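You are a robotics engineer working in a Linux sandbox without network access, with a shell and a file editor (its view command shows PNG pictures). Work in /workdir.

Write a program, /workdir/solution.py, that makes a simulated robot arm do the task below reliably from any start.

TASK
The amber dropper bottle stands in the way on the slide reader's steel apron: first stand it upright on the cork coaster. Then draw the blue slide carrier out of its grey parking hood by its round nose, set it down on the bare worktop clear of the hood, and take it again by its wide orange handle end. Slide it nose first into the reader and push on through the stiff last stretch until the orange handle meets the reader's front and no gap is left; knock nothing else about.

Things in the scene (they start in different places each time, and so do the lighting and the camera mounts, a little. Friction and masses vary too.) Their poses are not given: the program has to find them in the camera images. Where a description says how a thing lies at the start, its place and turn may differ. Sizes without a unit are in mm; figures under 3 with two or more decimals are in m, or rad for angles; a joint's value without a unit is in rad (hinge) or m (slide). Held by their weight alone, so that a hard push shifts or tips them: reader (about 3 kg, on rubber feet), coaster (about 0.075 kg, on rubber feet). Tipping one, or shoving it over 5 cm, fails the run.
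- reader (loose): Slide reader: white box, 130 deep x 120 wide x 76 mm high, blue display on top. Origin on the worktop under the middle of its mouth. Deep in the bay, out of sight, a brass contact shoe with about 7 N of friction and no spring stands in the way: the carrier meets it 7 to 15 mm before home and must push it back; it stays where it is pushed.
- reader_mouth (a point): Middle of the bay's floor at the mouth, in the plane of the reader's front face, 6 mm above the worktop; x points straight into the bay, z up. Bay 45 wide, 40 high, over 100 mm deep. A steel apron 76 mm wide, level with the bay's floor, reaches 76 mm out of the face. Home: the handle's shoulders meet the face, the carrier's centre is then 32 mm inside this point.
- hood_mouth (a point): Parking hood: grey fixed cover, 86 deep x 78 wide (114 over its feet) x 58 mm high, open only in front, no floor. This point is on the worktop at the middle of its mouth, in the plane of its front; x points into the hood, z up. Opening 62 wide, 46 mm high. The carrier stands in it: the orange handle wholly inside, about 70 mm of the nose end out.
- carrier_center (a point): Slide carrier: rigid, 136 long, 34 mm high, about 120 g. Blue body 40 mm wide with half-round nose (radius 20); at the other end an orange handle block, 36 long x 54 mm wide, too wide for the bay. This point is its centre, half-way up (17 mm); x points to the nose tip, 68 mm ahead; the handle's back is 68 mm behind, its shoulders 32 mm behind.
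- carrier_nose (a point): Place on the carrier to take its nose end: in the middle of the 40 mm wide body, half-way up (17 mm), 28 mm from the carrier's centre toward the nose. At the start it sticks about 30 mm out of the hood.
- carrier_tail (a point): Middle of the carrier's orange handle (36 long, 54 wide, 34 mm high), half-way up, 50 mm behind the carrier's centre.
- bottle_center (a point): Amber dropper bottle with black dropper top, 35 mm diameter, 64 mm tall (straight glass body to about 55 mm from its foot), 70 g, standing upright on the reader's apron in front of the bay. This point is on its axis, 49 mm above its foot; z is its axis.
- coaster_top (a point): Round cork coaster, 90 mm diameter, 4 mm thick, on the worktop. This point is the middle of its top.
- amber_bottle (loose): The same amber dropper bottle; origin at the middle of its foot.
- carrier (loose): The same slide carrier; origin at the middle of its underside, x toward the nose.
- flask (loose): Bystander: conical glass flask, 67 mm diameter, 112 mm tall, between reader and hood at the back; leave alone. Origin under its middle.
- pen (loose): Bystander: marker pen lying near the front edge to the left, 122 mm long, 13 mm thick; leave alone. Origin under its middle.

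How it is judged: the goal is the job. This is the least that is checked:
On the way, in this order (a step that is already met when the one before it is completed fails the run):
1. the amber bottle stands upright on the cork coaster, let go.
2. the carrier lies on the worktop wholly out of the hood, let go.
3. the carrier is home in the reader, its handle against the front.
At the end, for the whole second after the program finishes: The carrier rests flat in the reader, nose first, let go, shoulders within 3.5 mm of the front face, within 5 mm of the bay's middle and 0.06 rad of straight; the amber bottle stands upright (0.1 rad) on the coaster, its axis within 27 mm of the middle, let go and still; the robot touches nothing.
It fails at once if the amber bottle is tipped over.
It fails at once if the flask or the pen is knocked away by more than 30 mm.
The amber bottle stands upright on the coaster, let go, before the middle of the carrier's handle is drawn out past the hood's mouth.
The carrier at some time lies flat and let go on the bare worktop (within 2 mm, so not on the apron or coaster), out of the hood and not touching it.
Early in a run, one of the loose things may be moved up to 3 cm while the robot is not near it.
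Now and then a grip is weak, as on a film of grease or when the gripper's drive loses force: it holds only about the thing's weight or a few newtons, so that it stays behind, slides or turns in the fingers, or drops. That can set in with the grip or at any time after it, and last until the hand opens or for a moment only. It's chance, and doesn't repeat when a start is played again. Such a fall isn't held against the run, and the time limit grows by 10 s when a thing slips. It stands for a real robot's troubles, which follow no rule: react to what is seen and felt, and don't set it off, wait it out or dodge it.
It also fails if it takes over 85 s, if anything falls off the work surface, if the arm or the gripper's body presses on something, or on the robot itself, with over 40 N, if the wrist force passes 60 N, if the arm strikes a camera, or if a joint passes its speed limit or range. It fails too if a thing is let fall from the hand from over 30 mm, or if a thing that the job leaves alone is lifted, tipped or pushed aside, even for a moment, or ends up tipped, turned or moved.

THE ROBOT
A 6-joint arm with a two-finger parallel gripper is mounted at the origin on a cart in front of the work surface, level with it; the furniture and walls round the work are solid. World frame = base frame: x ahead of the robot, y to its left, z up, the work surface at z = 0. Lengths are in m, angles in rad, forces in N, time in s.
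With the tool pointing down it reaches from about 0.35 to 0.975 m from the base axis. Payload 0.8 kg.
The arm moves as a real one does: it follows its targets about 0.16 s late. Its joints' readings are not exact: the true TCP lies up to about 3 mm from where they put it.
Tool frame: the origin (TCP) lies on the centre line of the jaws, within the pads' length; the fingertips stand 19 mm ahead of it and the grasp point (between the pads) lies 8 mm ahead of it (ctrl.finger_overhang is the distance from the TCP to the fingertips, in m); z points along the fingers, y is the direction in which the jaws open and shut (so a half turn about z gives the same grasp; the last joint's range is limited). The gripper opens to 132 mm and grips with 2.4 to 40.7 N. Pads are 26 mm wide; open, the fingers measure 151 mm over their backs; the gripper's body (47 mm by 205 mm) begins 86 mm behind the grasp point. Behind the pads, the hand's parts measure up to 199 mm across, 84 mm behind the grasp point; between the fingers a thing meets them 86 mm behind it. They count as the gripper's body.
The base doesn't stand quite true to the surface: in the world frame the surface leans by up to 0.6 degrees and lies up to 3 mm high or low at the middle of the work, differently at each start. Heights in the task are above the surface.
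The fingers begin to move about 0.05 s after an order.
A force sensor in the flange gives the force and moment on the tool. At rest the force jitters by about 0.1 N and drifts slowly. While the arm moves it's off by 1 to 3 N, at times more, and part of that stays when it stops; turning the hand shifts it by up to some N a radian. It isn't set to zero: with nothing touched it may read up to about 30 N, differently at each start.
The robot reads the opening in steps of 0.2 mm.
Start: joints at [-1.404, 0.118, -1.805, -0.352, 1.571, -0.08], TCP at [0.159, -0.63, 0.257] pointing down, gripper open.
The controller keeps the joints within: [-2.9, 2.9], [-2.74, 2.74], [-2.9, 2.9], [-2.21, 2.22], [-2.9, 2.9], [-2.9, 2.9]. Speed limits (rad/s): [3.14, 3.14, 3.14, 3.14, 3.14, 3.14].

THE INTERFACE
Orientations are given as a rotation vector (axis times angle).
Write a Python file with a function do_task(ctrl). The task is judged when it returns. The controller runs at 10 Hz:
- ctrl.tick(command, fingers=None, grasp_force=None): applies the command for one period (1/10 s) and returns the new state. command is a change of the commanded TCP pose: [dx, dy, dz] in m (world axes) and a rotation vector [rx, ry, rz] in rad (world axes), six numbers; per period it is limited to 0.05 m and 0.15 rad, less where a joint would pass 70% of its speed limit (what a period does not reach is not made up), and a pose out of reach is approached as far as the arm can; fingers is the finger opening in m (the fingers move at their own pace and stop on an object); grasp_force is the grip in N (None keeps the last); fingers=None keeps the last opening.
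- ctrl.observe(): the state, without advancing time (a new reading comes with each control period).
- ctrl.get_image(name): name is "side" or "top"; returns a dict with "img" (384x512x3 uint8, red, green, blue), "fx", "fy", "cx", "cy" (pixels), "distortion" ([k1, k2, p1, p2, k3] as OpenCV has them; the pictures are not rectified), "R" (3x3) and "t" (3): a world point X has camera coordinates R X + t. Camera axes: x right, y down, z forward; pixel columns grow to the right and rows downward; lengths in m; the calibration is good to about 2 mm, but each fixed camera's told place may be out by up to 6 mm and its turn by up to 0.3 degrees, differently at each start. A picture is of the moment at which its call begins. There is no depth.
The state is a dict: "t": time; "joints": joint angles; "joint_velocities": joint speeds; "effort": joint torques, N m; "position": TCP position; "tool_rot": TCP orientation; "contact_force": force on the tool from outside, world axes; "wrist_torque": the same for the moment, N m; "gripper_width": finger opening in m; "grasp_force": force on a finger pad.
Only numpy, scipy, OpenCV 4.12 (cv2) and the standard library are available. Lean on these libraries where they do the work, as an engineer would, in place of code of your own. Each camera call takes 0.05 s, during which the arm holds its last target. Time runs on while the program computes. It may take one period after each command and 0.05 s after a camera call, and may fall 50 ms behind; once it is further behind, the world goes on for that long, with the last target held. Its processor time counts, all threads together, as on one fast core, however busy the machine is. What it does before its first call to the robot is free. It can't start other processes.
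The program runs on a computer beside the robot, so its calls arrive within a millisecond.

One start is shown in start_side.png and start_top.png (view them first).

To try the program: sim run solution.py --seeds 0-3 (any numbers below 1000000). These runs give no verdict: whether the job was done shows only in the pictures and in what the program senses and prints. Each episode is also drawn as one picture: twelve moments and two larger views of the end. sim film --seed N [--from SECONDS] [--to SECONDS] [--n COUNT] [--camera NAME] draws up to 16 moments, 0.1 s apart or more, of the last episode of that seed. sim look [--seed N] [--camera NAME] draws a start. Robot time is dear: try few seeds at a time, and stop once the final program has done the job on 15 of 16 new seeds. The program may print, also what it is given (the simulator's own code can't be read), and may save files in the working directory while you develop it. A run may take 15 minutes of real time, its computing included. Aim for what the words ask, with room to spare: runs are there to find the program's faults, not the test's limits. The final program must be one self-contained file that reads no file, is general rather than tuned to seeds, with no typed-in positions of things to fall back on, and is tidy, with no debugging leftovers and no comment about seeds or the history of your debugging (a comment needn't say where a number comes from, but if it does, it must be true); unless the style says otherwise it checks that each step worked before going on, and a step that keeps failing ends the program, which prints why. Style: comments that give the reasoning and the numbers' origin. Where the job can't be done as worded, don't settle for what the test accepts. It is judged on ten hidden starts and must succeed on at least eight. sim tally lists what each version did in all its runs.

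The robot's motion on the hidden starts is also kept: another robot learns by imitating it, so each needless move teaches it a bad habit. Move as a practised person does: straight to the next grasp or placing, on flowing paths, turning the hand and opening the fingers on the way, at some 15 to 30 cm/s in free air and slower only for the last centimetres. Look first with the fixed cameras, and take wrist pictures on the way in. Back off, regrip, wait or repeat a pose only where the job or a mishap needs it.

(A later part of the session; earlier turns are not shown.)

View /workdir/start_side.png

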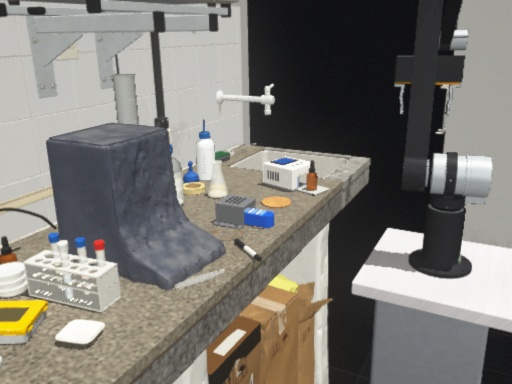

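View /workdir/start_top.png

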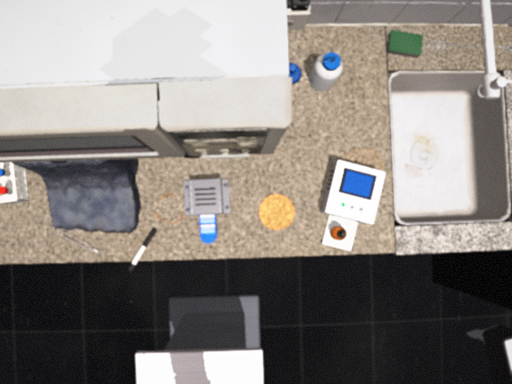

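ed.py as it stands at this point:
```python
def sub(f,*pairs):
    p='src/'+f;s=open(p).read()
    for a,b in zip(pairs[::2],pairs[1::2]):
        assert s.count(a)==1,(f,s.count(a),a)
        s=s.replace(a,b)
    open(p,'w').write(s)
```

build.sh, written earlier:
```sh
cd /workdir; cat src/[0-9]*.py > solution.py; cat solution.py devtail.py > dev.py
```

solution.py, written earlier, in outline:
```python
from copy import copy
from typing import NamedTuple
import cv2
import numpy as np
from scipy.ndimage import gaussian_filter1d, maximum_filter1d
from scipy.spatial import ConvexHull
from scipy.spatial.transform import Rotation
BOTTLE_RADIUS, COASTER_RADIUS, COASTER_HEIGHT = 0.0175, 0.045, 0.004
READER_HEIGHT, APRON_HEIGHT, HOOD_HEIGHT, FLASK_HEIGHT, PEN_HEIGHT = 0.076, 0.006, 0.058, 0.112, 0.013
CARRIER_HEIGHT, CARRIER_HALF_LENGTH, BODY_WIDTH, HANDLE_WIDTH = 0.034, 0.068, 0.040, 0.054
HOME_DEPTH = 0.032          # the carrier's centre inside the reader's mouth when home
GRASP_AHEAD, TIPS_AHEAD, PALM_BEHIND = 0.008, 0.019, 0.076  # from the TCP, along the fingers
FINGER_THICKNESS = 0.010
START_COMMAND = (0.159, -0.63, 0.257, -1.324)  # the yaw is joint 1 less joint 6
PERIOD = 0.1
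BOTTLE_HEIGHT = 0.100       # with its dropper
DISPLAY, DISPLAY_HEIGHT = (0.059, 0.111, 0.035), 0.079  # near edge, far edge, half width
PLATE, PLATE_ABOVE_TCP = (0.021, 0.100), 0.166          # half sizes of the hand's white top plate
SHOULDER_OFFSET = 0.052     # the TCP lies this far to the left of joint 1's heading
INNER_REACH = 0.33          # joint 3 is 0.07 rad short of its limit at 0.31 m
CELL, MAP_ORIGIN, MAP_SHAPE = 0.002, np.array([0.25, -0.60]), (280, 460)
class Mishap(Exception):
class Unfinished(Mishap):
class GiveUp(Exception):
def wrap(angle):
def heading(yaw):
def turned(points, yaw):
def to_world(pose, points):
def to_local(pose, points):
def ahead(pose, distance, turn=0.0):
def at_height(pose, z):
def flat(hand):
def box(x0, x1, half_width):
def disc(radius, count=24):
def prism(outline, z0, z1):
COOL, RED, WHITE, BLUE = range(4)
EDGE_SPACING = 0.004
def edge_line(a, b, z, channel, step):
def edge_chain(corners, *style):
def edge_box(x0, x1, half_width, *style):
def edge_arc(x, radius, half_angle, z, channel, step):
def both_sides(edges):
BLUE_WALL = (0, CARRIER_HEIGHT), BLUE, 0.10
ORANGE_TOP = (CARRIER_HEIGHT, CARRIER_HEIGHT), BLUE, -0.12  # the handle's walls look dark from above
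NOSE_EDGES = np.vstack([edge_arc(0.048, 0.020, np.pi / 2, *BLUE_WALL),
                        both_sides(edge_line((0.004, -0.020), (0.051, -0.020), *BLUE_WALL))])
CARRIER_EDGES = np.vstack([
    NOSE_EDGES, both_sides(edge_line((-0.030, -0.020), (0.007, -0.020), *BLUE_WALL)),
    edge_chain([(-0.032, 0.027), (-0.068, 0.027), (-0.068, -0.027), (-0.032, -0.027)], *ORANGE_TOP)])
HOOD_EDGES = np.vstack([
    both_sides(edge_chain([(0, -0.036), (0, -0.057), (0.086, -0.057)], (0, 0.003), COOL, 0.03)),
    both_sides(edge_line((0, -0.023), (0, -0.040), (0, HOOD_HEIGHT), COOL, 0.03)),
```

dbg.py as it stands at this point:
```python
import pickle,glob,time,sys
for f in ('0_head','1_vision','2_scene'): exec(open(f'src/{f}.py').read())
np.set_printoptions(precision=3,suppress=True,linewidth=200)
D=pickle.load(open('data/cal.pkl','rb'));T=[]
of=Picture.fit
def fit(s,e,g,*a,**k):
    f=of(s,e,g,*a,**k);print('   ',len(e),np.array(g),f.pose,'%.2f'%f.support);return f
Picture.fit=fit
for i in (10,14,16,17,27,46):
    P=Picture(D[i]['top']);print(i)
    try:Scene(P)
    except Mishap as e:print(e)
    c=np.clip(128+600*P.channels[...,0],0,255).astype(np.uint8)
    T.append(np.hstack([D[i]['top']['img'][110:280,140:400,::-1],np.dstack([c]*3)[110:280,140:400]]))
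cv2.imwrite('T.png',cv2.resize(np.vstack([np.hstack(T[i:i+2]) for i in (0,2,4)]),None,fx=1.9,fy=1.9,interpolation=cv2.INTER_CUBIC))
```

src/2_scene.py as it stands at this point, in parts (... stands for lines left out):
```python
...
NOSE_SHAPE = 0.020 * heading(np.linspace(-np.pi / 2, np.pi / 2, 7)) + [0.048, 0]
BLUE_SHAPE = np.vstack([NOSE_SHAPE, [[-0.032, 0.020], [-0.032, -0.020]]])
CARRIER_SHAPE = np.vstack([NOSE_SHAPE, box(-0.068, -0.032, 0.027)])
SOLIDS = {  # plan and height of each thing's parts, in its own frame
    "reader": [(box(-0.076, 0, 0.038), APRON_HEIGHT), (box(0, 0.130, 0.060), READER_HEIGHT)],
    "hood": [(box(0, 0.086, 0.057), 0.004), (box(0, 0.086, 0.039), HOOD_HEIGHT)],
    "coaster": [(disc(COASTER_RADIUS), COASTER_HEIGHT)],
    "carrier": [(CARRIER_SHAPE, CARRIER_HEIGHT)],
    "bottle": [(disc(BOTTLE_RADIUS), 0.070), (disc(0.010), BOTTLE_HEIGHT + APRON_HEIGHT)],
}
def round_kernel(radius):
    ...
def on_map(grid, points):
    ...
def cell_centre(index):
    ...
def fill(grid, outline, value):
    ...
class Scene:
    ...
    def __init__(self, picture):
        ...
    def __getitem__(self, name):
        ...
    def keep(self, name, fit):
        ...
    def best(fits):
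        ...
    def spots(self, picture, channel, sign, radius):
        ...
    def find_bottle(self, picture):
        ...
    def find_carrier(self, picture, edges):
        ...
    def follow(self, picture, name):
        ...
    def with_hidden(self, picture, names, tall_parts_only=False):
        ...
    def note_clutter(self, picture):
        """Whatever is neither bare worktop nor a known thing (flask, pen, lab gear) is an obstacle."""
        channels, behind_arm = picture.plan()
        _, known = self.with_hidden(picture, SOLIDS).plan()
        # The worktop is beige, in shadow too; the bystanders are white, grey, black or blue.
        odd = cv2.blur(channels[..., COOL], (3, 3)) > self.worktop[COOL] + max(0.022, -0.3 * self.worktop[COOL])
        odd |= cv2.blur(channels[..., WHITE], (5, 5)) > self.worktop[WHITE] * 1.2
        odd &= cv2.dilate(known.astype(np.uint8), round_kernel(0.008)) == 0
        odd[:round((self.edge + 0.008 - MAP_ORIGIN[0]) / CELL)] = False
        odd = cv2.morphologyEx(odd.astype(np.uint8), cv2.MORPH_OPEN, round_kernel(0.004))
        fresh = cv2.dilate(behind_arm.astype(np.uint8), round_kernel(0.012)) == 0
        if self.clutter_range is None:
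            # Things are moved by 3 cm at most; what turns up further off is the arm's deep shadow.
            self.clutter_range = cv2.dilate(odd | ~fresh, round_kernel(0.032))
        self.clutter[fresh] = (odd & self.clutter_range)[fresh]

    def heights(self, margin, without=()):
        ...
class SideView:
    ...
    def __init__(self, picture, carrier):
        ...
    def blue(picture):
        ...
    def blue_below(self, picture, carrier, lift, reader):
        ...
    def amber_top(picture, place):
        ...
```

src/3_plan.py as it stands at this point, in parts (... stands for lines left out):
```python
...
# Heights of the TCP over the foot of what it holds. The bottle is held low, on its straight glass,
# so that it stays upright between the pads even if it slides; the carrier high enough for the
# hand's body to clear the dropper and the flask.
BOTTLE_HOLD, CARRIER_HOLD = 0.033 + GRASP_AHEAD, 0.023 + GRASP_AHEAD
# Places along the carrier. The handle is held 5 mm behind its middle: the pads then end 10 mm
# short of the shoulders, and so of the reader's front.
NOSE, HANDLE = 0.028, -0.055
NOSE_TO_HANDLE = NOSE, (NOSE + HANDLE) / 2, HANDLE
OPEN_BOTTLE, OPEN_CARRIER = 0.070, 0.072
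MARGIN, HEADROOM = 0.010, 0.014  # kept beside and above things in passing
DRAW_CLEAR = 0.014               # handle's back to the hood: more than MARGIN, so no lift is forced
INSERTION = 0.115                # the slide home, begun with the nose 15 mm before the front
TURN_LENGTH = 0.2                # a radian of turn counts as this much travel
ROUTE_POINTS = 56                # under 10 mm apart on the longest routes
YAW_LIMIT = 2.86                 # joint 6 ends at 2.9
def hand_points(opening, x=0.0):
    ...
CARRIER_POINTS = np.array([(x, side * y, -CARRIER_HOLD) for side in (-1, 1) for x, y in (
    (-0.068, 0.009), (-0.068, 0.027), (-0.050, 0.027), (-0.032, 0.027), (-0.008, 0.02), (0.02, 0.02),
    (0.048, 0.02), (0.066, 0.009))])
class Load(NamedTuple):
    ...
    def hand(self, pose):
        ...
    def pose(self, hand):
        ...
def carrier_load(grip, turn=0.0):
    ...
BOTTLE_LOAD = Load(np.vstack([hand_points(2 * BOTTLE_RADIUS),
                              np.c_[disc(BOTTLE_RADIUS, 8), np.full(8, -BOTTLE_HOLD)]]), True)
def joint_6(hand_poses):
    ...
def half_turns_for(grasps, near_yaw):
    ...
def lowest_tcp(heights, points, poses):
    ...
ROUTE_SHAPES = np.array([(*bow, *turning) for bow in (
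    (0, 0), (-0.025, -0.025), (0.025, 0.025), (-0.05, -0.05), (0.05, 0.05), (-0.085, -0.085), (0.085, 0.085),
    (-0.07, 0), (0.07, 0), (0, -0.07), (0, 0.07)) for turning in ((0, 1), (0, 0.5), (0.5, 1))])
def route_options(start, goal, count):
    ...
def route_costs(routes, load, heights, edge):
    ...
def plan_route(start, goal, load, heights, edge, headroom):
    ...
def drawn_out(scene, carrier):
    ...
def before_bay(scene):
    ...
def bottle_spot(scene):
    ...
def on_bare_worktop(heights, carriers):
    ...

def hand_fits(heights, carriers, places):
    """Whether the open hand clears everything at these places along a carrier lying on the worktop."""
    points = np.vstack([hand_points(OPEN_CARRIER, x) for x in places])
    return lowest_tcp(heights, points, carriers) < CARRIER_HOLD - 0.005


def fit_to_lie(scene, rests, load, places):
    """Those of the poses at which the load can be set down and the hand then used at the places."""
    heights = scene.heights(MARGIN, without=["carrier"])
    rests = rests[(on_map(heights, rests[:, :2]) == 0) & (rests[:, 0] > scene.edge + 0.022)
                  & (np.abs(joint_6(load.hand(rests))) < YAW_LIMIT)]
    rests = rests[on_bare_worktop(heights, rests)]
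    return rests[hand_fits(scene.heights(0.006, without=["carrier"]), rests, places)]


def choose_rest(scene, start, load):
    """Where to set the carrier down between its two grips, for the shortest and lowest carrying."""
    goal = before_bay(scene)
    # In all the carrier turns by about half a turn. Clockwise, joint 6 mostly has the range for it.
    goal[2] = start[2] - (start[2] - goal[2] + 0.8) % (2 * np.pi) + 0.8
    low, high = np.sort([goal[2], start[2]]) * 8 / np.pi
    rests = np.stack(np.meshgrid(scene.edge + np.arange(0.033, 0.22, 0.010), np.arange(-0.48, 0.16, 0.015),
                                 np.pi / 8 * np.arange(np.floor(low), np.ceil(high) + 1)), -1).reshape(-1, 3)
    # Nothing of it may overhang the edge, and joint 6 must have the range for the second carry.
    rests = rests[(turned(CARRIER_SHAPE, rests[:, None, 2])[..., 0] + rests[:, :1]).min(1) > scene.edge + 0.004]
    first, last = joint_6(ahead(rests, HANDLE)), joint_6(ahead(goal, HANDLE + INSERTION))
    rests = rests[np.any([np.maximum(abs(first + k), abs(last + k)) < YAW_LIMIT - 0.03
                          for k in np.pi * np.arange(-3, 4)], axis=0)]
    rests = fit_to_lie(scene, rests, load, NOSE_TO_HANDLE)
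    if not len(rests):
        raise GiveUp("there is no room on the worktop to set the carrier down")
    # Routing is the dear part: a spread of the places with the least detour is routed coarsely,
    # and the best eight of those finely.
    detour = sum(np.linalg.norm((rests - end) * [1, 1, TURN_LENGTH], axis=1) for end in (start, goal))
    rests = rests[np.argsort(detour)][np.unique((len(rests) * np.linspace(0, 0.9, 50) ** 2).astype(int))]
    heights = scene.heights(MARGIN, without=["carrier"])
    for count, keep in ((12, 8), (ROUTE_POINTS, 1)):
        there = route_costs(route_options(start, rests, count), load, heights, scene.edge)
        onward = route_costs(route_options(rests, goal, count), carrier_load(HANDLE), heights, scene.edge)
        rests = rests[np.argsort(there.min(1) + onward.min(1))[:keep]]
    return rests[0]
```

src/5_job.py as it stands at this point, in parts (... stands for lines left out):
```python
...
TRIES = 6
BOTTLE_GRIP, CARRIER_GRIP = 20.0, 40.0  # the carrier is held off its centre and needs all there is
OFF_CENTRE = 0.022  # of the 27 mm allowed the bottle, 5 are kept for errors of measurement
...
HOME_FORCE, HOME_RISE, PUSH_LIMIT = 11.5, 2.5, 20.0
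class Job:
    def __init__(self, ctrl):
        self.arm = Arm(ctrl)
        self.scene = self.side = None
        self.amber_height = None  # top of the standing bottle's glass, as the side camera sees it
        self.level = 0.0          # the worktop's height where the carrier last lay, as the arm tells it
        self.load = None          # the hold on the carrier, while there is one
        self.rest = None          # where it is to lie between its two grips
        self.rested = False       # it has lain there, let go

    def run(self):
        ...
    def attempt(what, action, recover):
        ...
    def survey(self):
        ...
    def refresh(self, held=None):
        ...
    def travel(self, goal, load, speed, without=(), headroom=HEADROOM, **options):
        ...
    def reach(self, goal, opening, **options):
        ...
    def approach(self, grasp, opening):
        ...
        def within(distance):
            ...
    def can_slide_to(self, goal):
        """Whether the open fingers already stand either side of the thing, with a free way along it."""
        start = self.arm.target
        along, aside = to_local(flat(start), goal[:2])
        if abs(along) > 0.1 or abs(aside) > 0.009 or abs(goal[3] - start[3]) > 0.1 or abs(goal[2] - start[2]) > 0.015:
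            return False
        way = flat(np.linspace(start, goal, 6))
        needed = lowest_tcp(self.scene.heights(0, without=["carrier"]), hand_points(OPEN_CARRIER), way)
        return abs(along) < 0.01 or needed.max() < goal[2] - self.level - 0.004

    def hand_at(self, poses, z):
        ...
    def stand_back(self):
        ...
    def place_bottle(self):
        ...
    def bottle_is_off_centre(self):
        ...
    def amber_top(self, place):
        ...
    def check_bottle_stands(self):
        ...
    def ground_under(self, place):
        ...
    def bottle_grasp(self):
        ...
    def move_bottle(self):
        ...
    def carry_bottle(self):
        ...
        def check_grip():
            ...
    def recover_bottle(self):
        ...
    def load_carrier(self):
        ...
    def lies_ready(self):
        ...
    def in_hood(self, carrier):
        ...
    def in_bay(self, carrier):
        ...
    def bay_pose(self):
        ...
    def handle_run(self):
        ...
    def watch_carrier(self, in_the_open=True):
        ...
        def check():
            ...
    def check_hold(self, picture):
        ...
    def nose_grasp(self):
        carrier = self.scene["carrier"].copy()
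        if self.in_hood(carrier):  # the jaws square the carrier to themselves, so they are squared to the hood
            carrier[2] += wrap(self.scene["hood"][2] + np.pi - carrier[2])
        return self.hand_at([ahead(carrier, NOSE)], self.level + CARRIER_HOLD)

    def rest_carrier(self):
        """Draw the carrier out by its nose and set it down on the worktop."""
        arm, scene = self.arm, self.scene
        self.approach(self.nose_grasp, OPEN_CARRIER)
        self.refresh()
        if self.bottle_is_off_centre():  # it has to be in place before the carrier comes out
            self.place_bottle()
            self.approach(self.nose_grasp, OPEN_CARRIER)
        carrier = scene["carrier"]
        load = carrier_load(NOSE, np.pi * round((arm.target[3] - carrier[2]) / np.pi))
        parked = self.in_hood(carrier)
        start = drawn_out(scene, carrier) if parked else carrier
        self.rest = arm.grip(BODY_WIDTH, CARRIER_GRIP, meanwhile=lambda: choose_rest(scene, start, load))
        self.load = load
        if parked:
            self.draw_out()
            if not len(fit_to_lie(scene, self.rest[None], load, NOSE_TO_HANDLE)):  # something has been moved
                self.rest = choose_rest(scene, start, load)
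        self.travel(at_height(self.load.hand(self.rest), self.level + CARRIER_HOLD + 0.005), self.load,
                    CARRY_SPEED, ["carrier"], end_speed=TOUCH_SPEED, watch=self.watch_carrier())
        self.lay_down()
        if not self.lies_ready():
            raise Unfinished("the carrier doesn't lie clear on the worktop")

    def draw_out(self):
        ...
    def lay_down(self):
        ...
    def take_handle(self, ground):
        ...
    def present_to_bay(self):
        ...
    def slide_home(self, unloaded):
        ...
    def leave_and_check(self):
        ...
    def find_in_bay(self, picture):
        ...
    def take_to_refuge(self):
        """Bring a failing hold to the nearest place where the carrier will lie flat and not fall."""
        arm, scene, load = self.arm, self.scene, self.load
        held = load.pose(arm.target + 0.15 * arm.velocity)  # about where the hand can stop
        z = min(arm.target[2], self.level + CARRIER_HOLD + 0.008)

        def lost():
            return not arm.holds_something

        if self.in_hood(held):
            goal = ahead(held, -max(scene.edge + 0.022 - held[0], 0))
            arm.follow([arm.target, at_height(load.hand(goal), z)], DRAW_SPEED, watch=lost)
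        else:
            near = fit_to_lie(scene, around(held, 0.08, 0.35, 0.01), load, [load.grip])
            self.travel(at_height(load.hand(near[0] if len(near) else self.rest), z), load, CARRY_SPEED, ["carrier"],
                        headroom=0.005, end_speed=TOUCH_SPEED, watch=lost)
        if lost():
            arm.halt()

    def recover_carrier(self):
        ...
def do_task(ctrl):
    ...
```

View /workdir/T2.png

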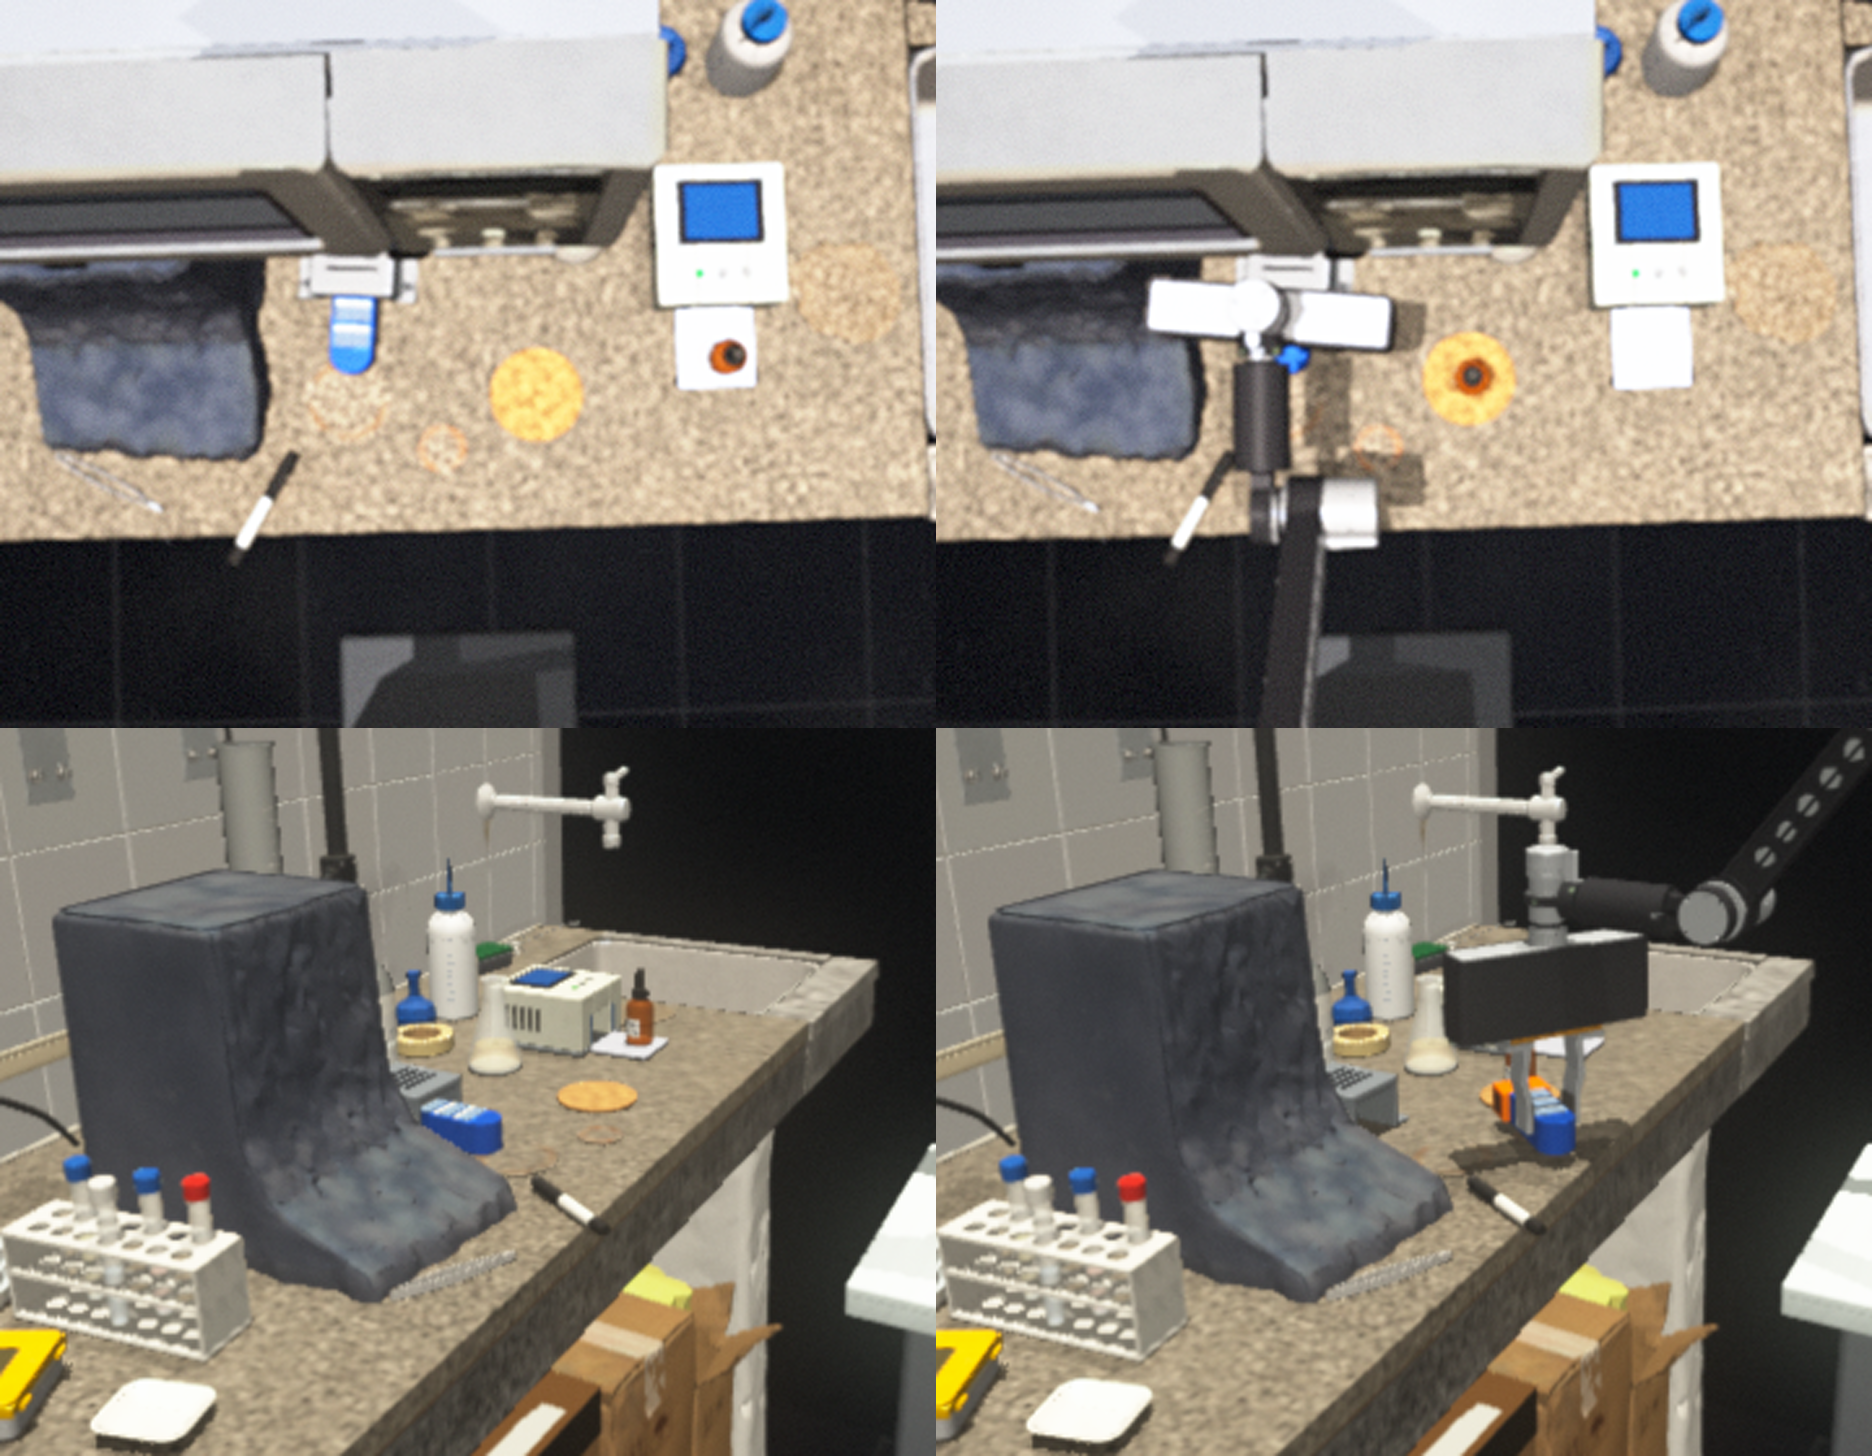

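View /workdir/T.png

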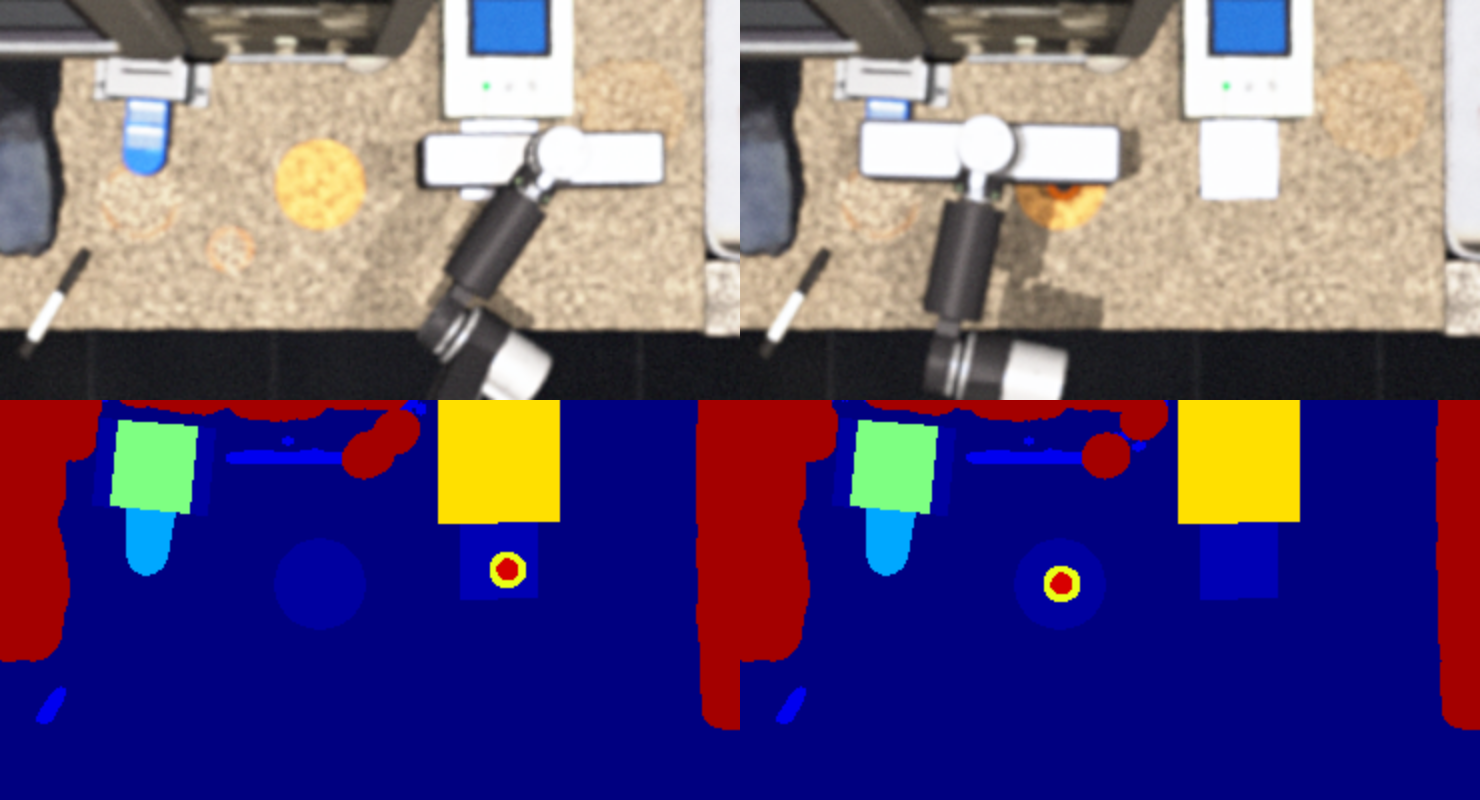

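```bash
cd /workdir && cat > tc.py <<'E'
import pickle,numpy as np,cv2
from solution import *
np.set_printoptions(precision=0,suppress=True,linewidth=200)
D=pickle.load(open('data/cal.pkl','rb'))
T=[]
for d in D[:3]:
    p=Picture(d['side']);p.channels=d['side']['img'][...,::-1].astype(np.float32)
    o=p.resample(np.array([.42,.145,.40]),np.array([0,0,-.001]),np.array([.001,0,0]),(400,300))[0].astype(np.uint8)
    o=cv2.resize(o,None,fx=2,fy=2)
    for x in range(450,720,50): cv2.line(o,((x-420)*2,0),((x-420)*2,800),(0,255,0));cv2.putText(o,str(x),((x-420)*2,15),0,.5,(0,255,255))
    for z in range(50,400,50): cv2.line(o,(0,(400-z)*2),(600,(400-z)*2),(0,255,0));cv2.putText(o,str(z),(0,(400-z)*2),0,.5,(0,255,255))
    T.append(o)
cv2.imwrite('T.png',np.hstack(T))
A=[];C=0;G=[]
for i,d in enumerate(D):
    S=Scene(Picture(d['top']));g=ahead(S['carrier'],NOSE)
    c=to_world(g,[[-.0235,-.1025]])[0]
    h=S.heights(0,without=list(SOLIDS)); row=h[int((.58-.25)/CELL)]; ys=MAP_ORIGIN[1]+CELL*np.flatnonzero((row>.1)); 
    A.append([i+92,*g[:2]*1e3,wrap(g[2]-np.pi)*1e3,*c*1e3,ys[ys>.05].min()*1e3]);C=C+(h>0)
    if i<24:G.append((h[50:200,290:400][::-1,::-1]*2000).astype(np.uint8))
A=np.array(A);print(A.min(0),A.max(0));B=A[(A[:,4]>570)&(A[:,5]>130)];print(B[np.argsort(B[:,4])])
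cv2.imwrite('T2.png',np.vstack([np.hstack(G[:12]),np.hstack(G[12:])]))
E
python3 tc.py
```

View /workdir/T.png

View /workdir/T2.png

```text
[  92.  437. -160. -251.  439.  -63.  136.] [239. 625.  67. 266. 647. 166. 148.]
[[ 229.  582.   47. -102.  616.  147.  142.]
 [ 176.  583.   66. -152.  622.  164.  142.]
 [ 182.  594.   64. -134.  631.  163.  142.]
 [ 172.  625.   60.   13.  647.  163.  140.]]
```

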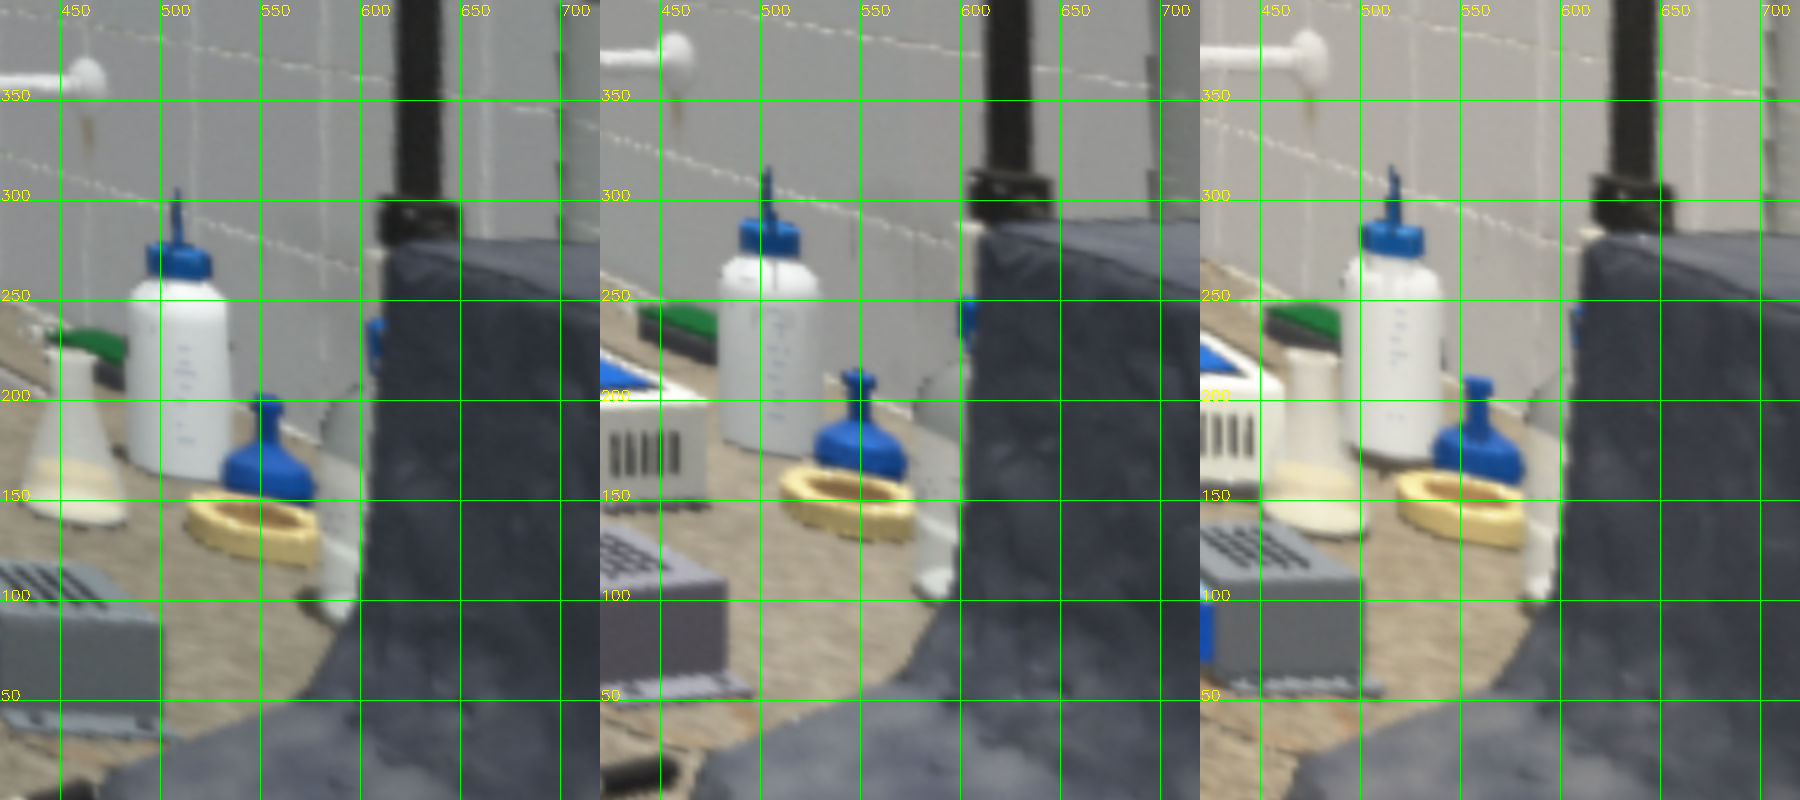

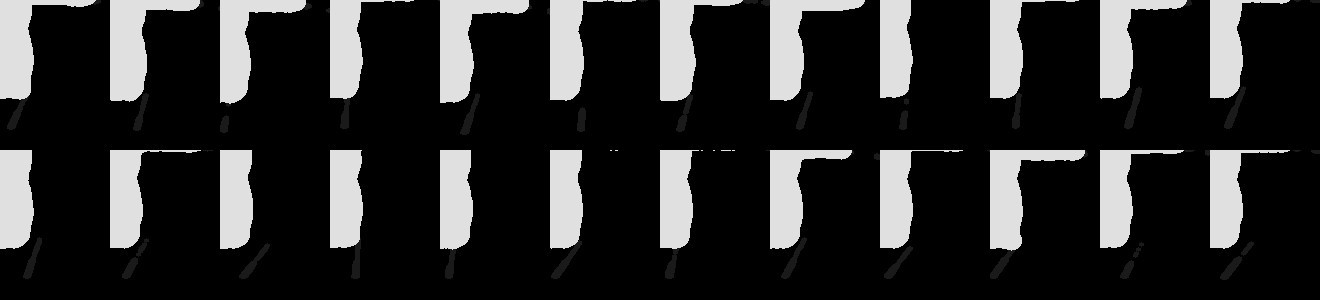

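```bash
cd /workdir && python3 - <<'E'
from ed import sub
sub('2_scene.py','''        odd &= cv2.dilate(known''','''        odd |= channels[..., WHITE] < self.worktop[WHITE] * 0.42
        odd &= cv2.dilate(known''')
E
sh build.sh; cat > tc2.py <<'E'
import pickle,numpy as np,cv2
from solution import *
D=pickle.load(open('data/cal.pkl','rb'));G=[]
for i,d in enumerate(D[:48]):
    S=Scene(Picture(d['top']));h=S.heights(0)
    G.append((np.sqrt(h[50:200,60:390][::-1,::-1]/.112)*255).astype(np.uint8))
cv2.imwrite('T2.png',np.vstack([np.hstack(G[i:i+6]) for i in range(0,48,6)]))
E
python3 tc2.py
```

View /workdir/T2.png

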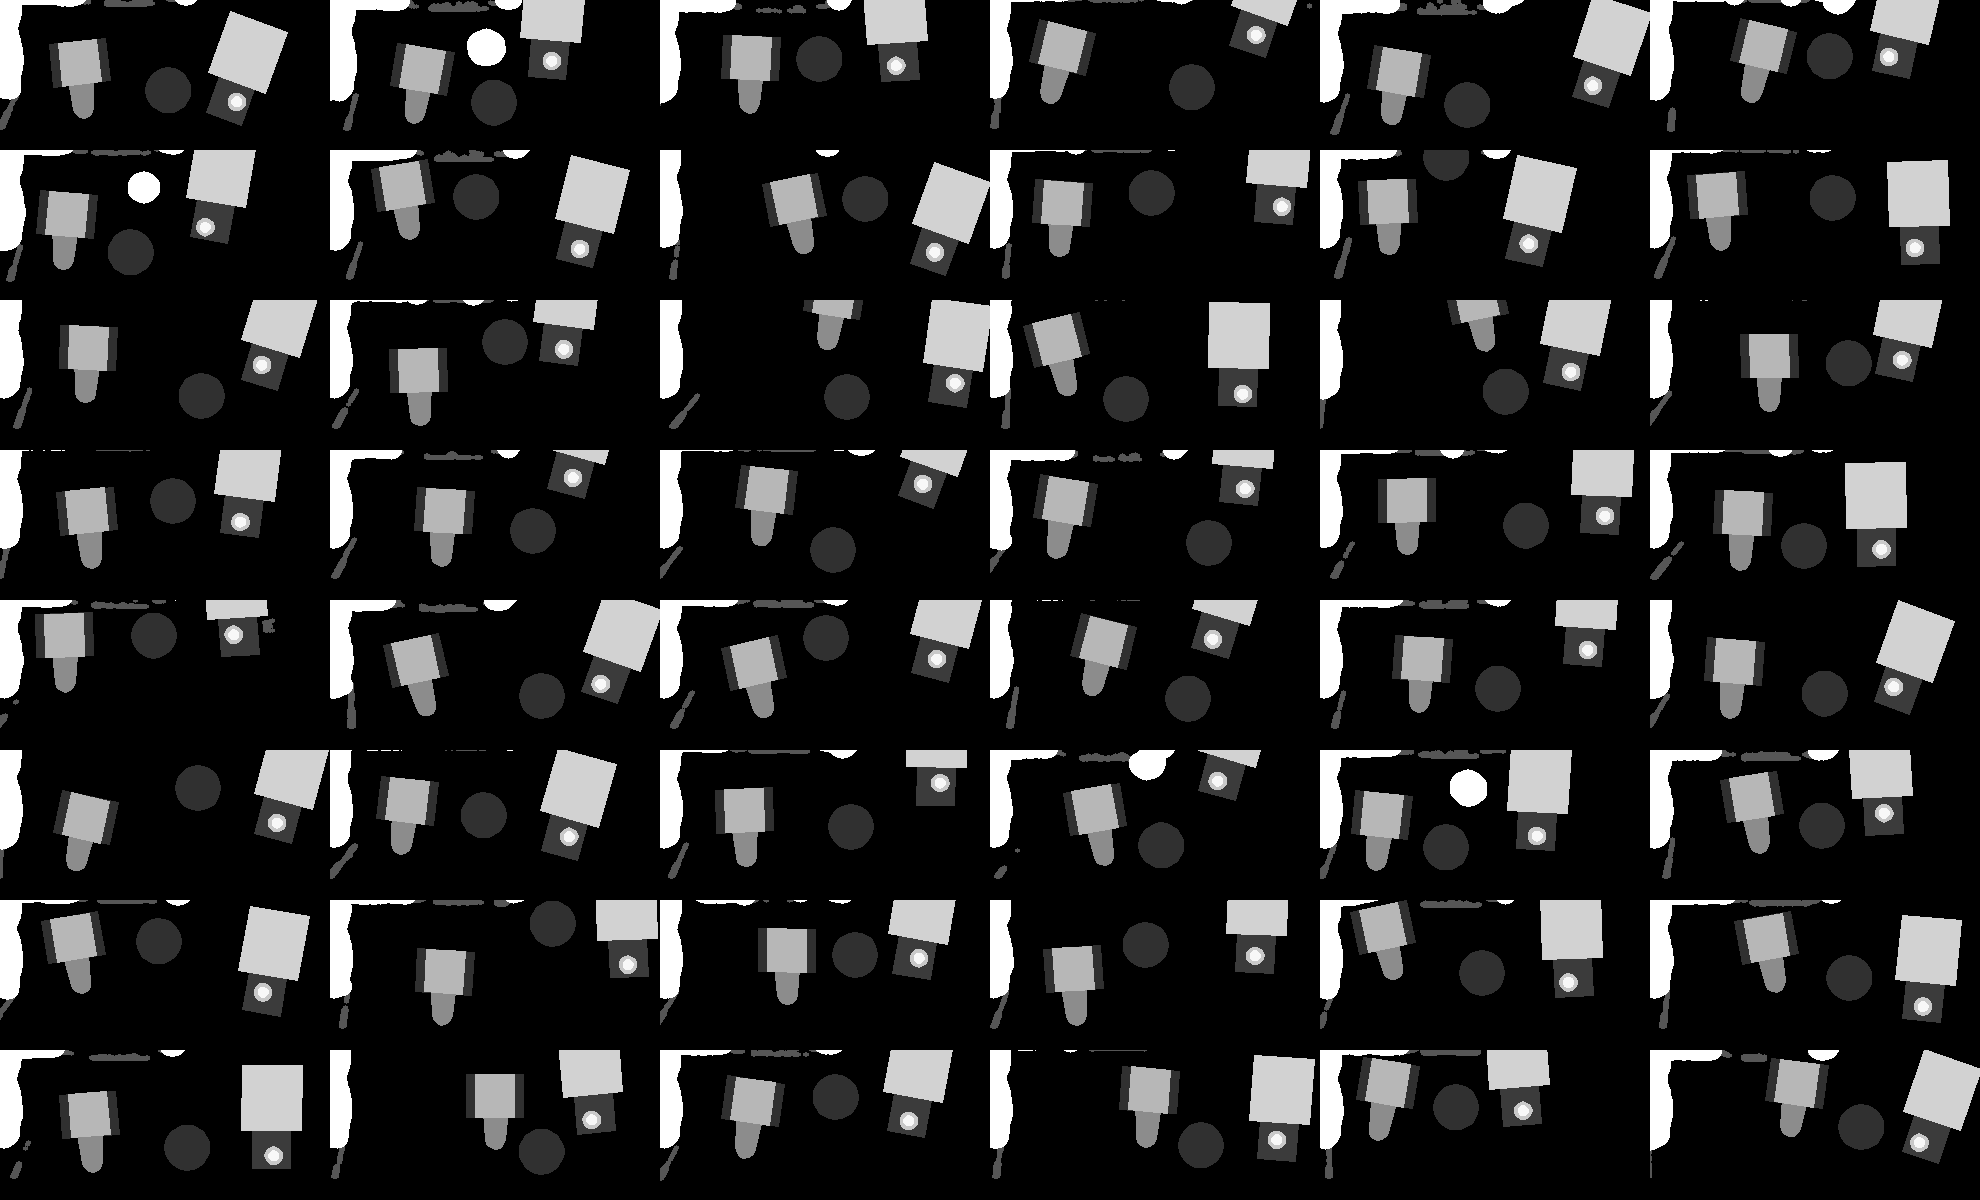

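```bash
cd /workdir && python3 - <<'E'
from ed import sub
sub('2_scene.py','''        odd |= channels[..., WHITE] < self.worktop[WHITE] * 0.42
''','','''        odd = cv2.morphologyEx(odd.astype(np.uint8), cv2.MORPH_OPEN, round_kernel(0.004))
''','''        # Speckle is dropped, but not the thin parts of a patch that is 10 mm wide somewhere.
        thin, wide = (cv2.morphologyEx(odd.astype(np.uint8), cv2.MORPH_OPEN, round_kernel(r)) for r in (0.002, 0.004))
        _, patches = cv2.connectedComponents(cv2.dilate(thin, round_kernel(0.002)))
        odd = thin * np.isin(patches, patches[wide > 0])
''')
sub('3_plan.py','''NOSE_TO_HANDLE = NOSE, (NOSE + HANDLE) / 2, HANDLE
''','''FAR_NOSE = 0.042  # the pads are still centred on the straight sides, which end at 48 mm
''','''def fit_to_lie(scene, rests, load, places):
    """Those of the poses at which the load can be set down and the hand then used at the places."""
    heights = scene.heights(MARGIN, without=["carrier"])
''','''def nose_hold(scene, carrier):
    """Where along the nose to grip, and the pose into which the closing jaws will bring the carrier.

    The hand's body is 205 mm long and can meet tall gear beside the hood. Then it grips further out,
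    and if need be swings the nose aside about the handle by 0.1 rad, for which the hood has room.
    """
    options = [(NOSE, carrier)] + [(FAR_NOSE, ahead(ahead(carrier, HANDLE, swing), -HANDLE))
                                   for swing in (0, 0.1, -0.1)]
    tall = scene.heights(0.002, without=SOLIDS) > CARRIER_HOLD + PALM_BEHIND
    body = np.stack(np.meshgrid(np.linspace(-0.0235, 0.0235, 7), np.linspace(-0.1025, 0.1025, 42)), -1)
    overlaps = [on_map(tall, to_world(ahead(pose, place), body)).sum() for place, pose in options]
    return options[np.argmin(overlaps)]


def fit_to_lie(scene, rests, load, regrip=True):
    """Those of the poses at which the load can be set down and the open hand slid on to the handle."""
    places = np.linspace(load.grip, HANDLE, 4) if regrip else [load.grip]
    heights = scene.heights(MARGIN, without=["carrier"])
''','fit_to_lie(scene, rests, load, NOSE_TO_HANDLE)','fit_to_lie(scene, rests, load)')
sub('5_job.py','''        return self.hand_at([ahead(carrier, NOSE)], self.level + CARRIER_HOLD)
''','''        self.nose_place, carrier = nose_hold(self.scene, carrier)
        return self.hand_at([ahead(carrier, self.nose_place)], self.level + CARRIER_HOLD)
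''','''        carrier = scene["carrier"]
        load = carrier_load(NOSE, np.pi * round((arm.target[3] - carrier[2]) / np.pi))
''','''        load = carrier_load(self.nose_place, np.pi * round((arm.target[3] - scene["carrier"][2]) / np.pi))
        carrier = load.pose(arm.target)
''','self.rest[None], load, NOSE_TO_HANDLE)','self.rest[None], load)','load, [load.grip])','load, regrip=False)',
'abs(along) > 0.1 or','abs(along) > 0.11 or',
'''        self.load = None          # the hold''','''        self.nose_place = NOSE    # where along the carrier the last planned nose grasp is
        self.load = None          # the hold''')
E
sh build.sh; python3 tc2.py; cat > tc3.py <<'E'
import pickle,numpy as np,cv2,collections,time
from solution import *
D=pickle.load(open('data/cal.pkl','rb'));C=collections.Counter();M=[]
for i,d in enumerate(D):
    S=Scene(Picture(d['top']));c=S['carrier'].copy();c[2]+=wrap(S['hood'][2]+np.pi-c[2])
    t=time.process_time();p,q=nose_hold(S,c);t=time.process_time()-t;k=(p,round(q[2]-c[2],2));C[k]+=1
    if p>.03:print(i+92,k,np.round(ahead(c,NOSE)*1e3),np.round(to_world(ahead(q,p),[[-.0235,-.1025]])[0]*1e3),'%.3f'%t)
    dist=cv2.distanceTransform(1-S.clutter,cv2.DIST_L2,5)*2
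    M.append((round(float(on_map(dist,to_world(drawn_out(S,q),CARRIER_POINTS[:,:2])).min())),i+92))
print(C,sorted(M)[:10])
E
python3 tc3.py
```

View /workdir/T2.png

```text
95 (0.042, np.float64(0.1)) [ 481.   53. 2902.] [503. 145.] 0.002
98 (0.042, np.float64(0.1)) [ 449.   52. 3063.] [456. 146.] 0.002
101 (0.042, np.float64(0.1)) [ 475.   39. 3075.] [481. 133.] 0.002
102 (0.042, np.float64(0.1)) [ 479.   41. 3175.] [476. 136.] 0.002
103 (0.042, np.float64(0.1)) [  489.    39. -3061.] [481. 134.] 0.002
113 (0.042, np.float64(0.1)) [ 472.   42. 2979.] [487. 135.] 0.002
116 (0.042, np.float64(0.1)) [  505.    49. -3119.] [502. 143.] 0.002
123 (0.042, np.float64(0.0)) [ 480.   33. 3026.] [501. 134.] 0.002
126 (0.042, np.float64(0.1)) [ 448.   64. 3030.] [458. 158.] 0.002
132 (0.042, np.float64(0.1)) [  529.    38. -2926.] [508. 131.] 0.002
138 (0.042, np.float64(0.1)) [ 508.   57. 2978.] [523. 151.] 0.002
142 (0.042, np.float64(0.1)) [ 506.   67. 3019.] [517. 161.] 0.002
146 (0.042, np.float64(0.1)) [  482.    45. -3034.] [472. 140.] 0.002
150 (0.042, np.float64(0.1)) [ 456.   49. 2954.] [474. 143.] 0.002
159 (0.042, np.float64(0.0)) [  500.    32. -2939.] [488. 135.] 0.002
162 (0.042, np.float64(0.1)) [ 470.   36. 2993.] [484. 130.] 0.002
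172 (0.042, np.float64(0.1)) [  625.    60. -3129.] [623. 155.] 0.002
176 (0.042, np.float64(0.1)) [ 583.   66. 2990.] [597. 159.] 0.002
178 (0.042, np.float64(0.1)) [  474.    45. -3023.] [463. 138.] 0.002
181 (0.042, np.float64(0.1)) [ 488.   51. 2995.] [502. 145.] 0.002
182 (0.042, np.float64(0.1)) [ 594.   64. 3008.] [606. 158.] 0.002
183 (0.042, np.float64(0.0)) [ 437.   47. 3080.] [453. 148.] 0.002
188 (0.042, np.float64(0.1)) [ 467.   57. 2918.] [488. 149.] 0.002
192 (0.042, np.float64(0.1)) [  484.    61. -3126.] [482. 155.] 0.002
193 (0.042, np.float64(0.1)) [ 477.   55. 3132.] [478. 149.] 0.002
201 (0.042, np.float64(0.1)) [  475.    40. -3123.] [473. 134.] 0.002
204 (0.042, np.float64(0.0)) [  494.    29. -3100.] [499. 132.] 0.002
209 (0.042, np.float64(0.0)) [  448.    47. -3035.] [447. 150.] 0.002
210 (0.042, np.float64(0.1)) [  476.    58. -3159.] [477. 153.] 0.002
216 (0.042, np.float64(0.1)) [ 502.   38. 3121.] [504. 133.] 0.002
222 (0.042, np.float64(0.1)) [ 508.   59. 3158.] [506. 154.] 0.002
224 (0.042, np.float64(0.0)) [  497.    31. -2930.] [484. 133.] 0.002
229 (0.042, np.float64(0.1)) [ 582.   47. 3040.] [592. 141.] 0.002
231 (0.042, np.float64(0.1)) [ 450.   40. 2958.] [467. 134.] 0.002
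232 (0.042, np.float64(0.1)) [ 459.   41. 3076.] [465. 136.] 0.002
234 (0.042, np.float64(0.1)) [ 495.   58. 2980.] [510. 151.] 0.002
Counter({(0.028, np.float64(0.0)): 112, (0.042, np.float64(0.1)): 30, (0.042, np.float64(0.0)): 6}) [(10, 177), (38, 234), (39, 176), (40, 208), (44, 172), (46, 142), (48, 102), (48, 162), (48, 193), (50, 192)]
```

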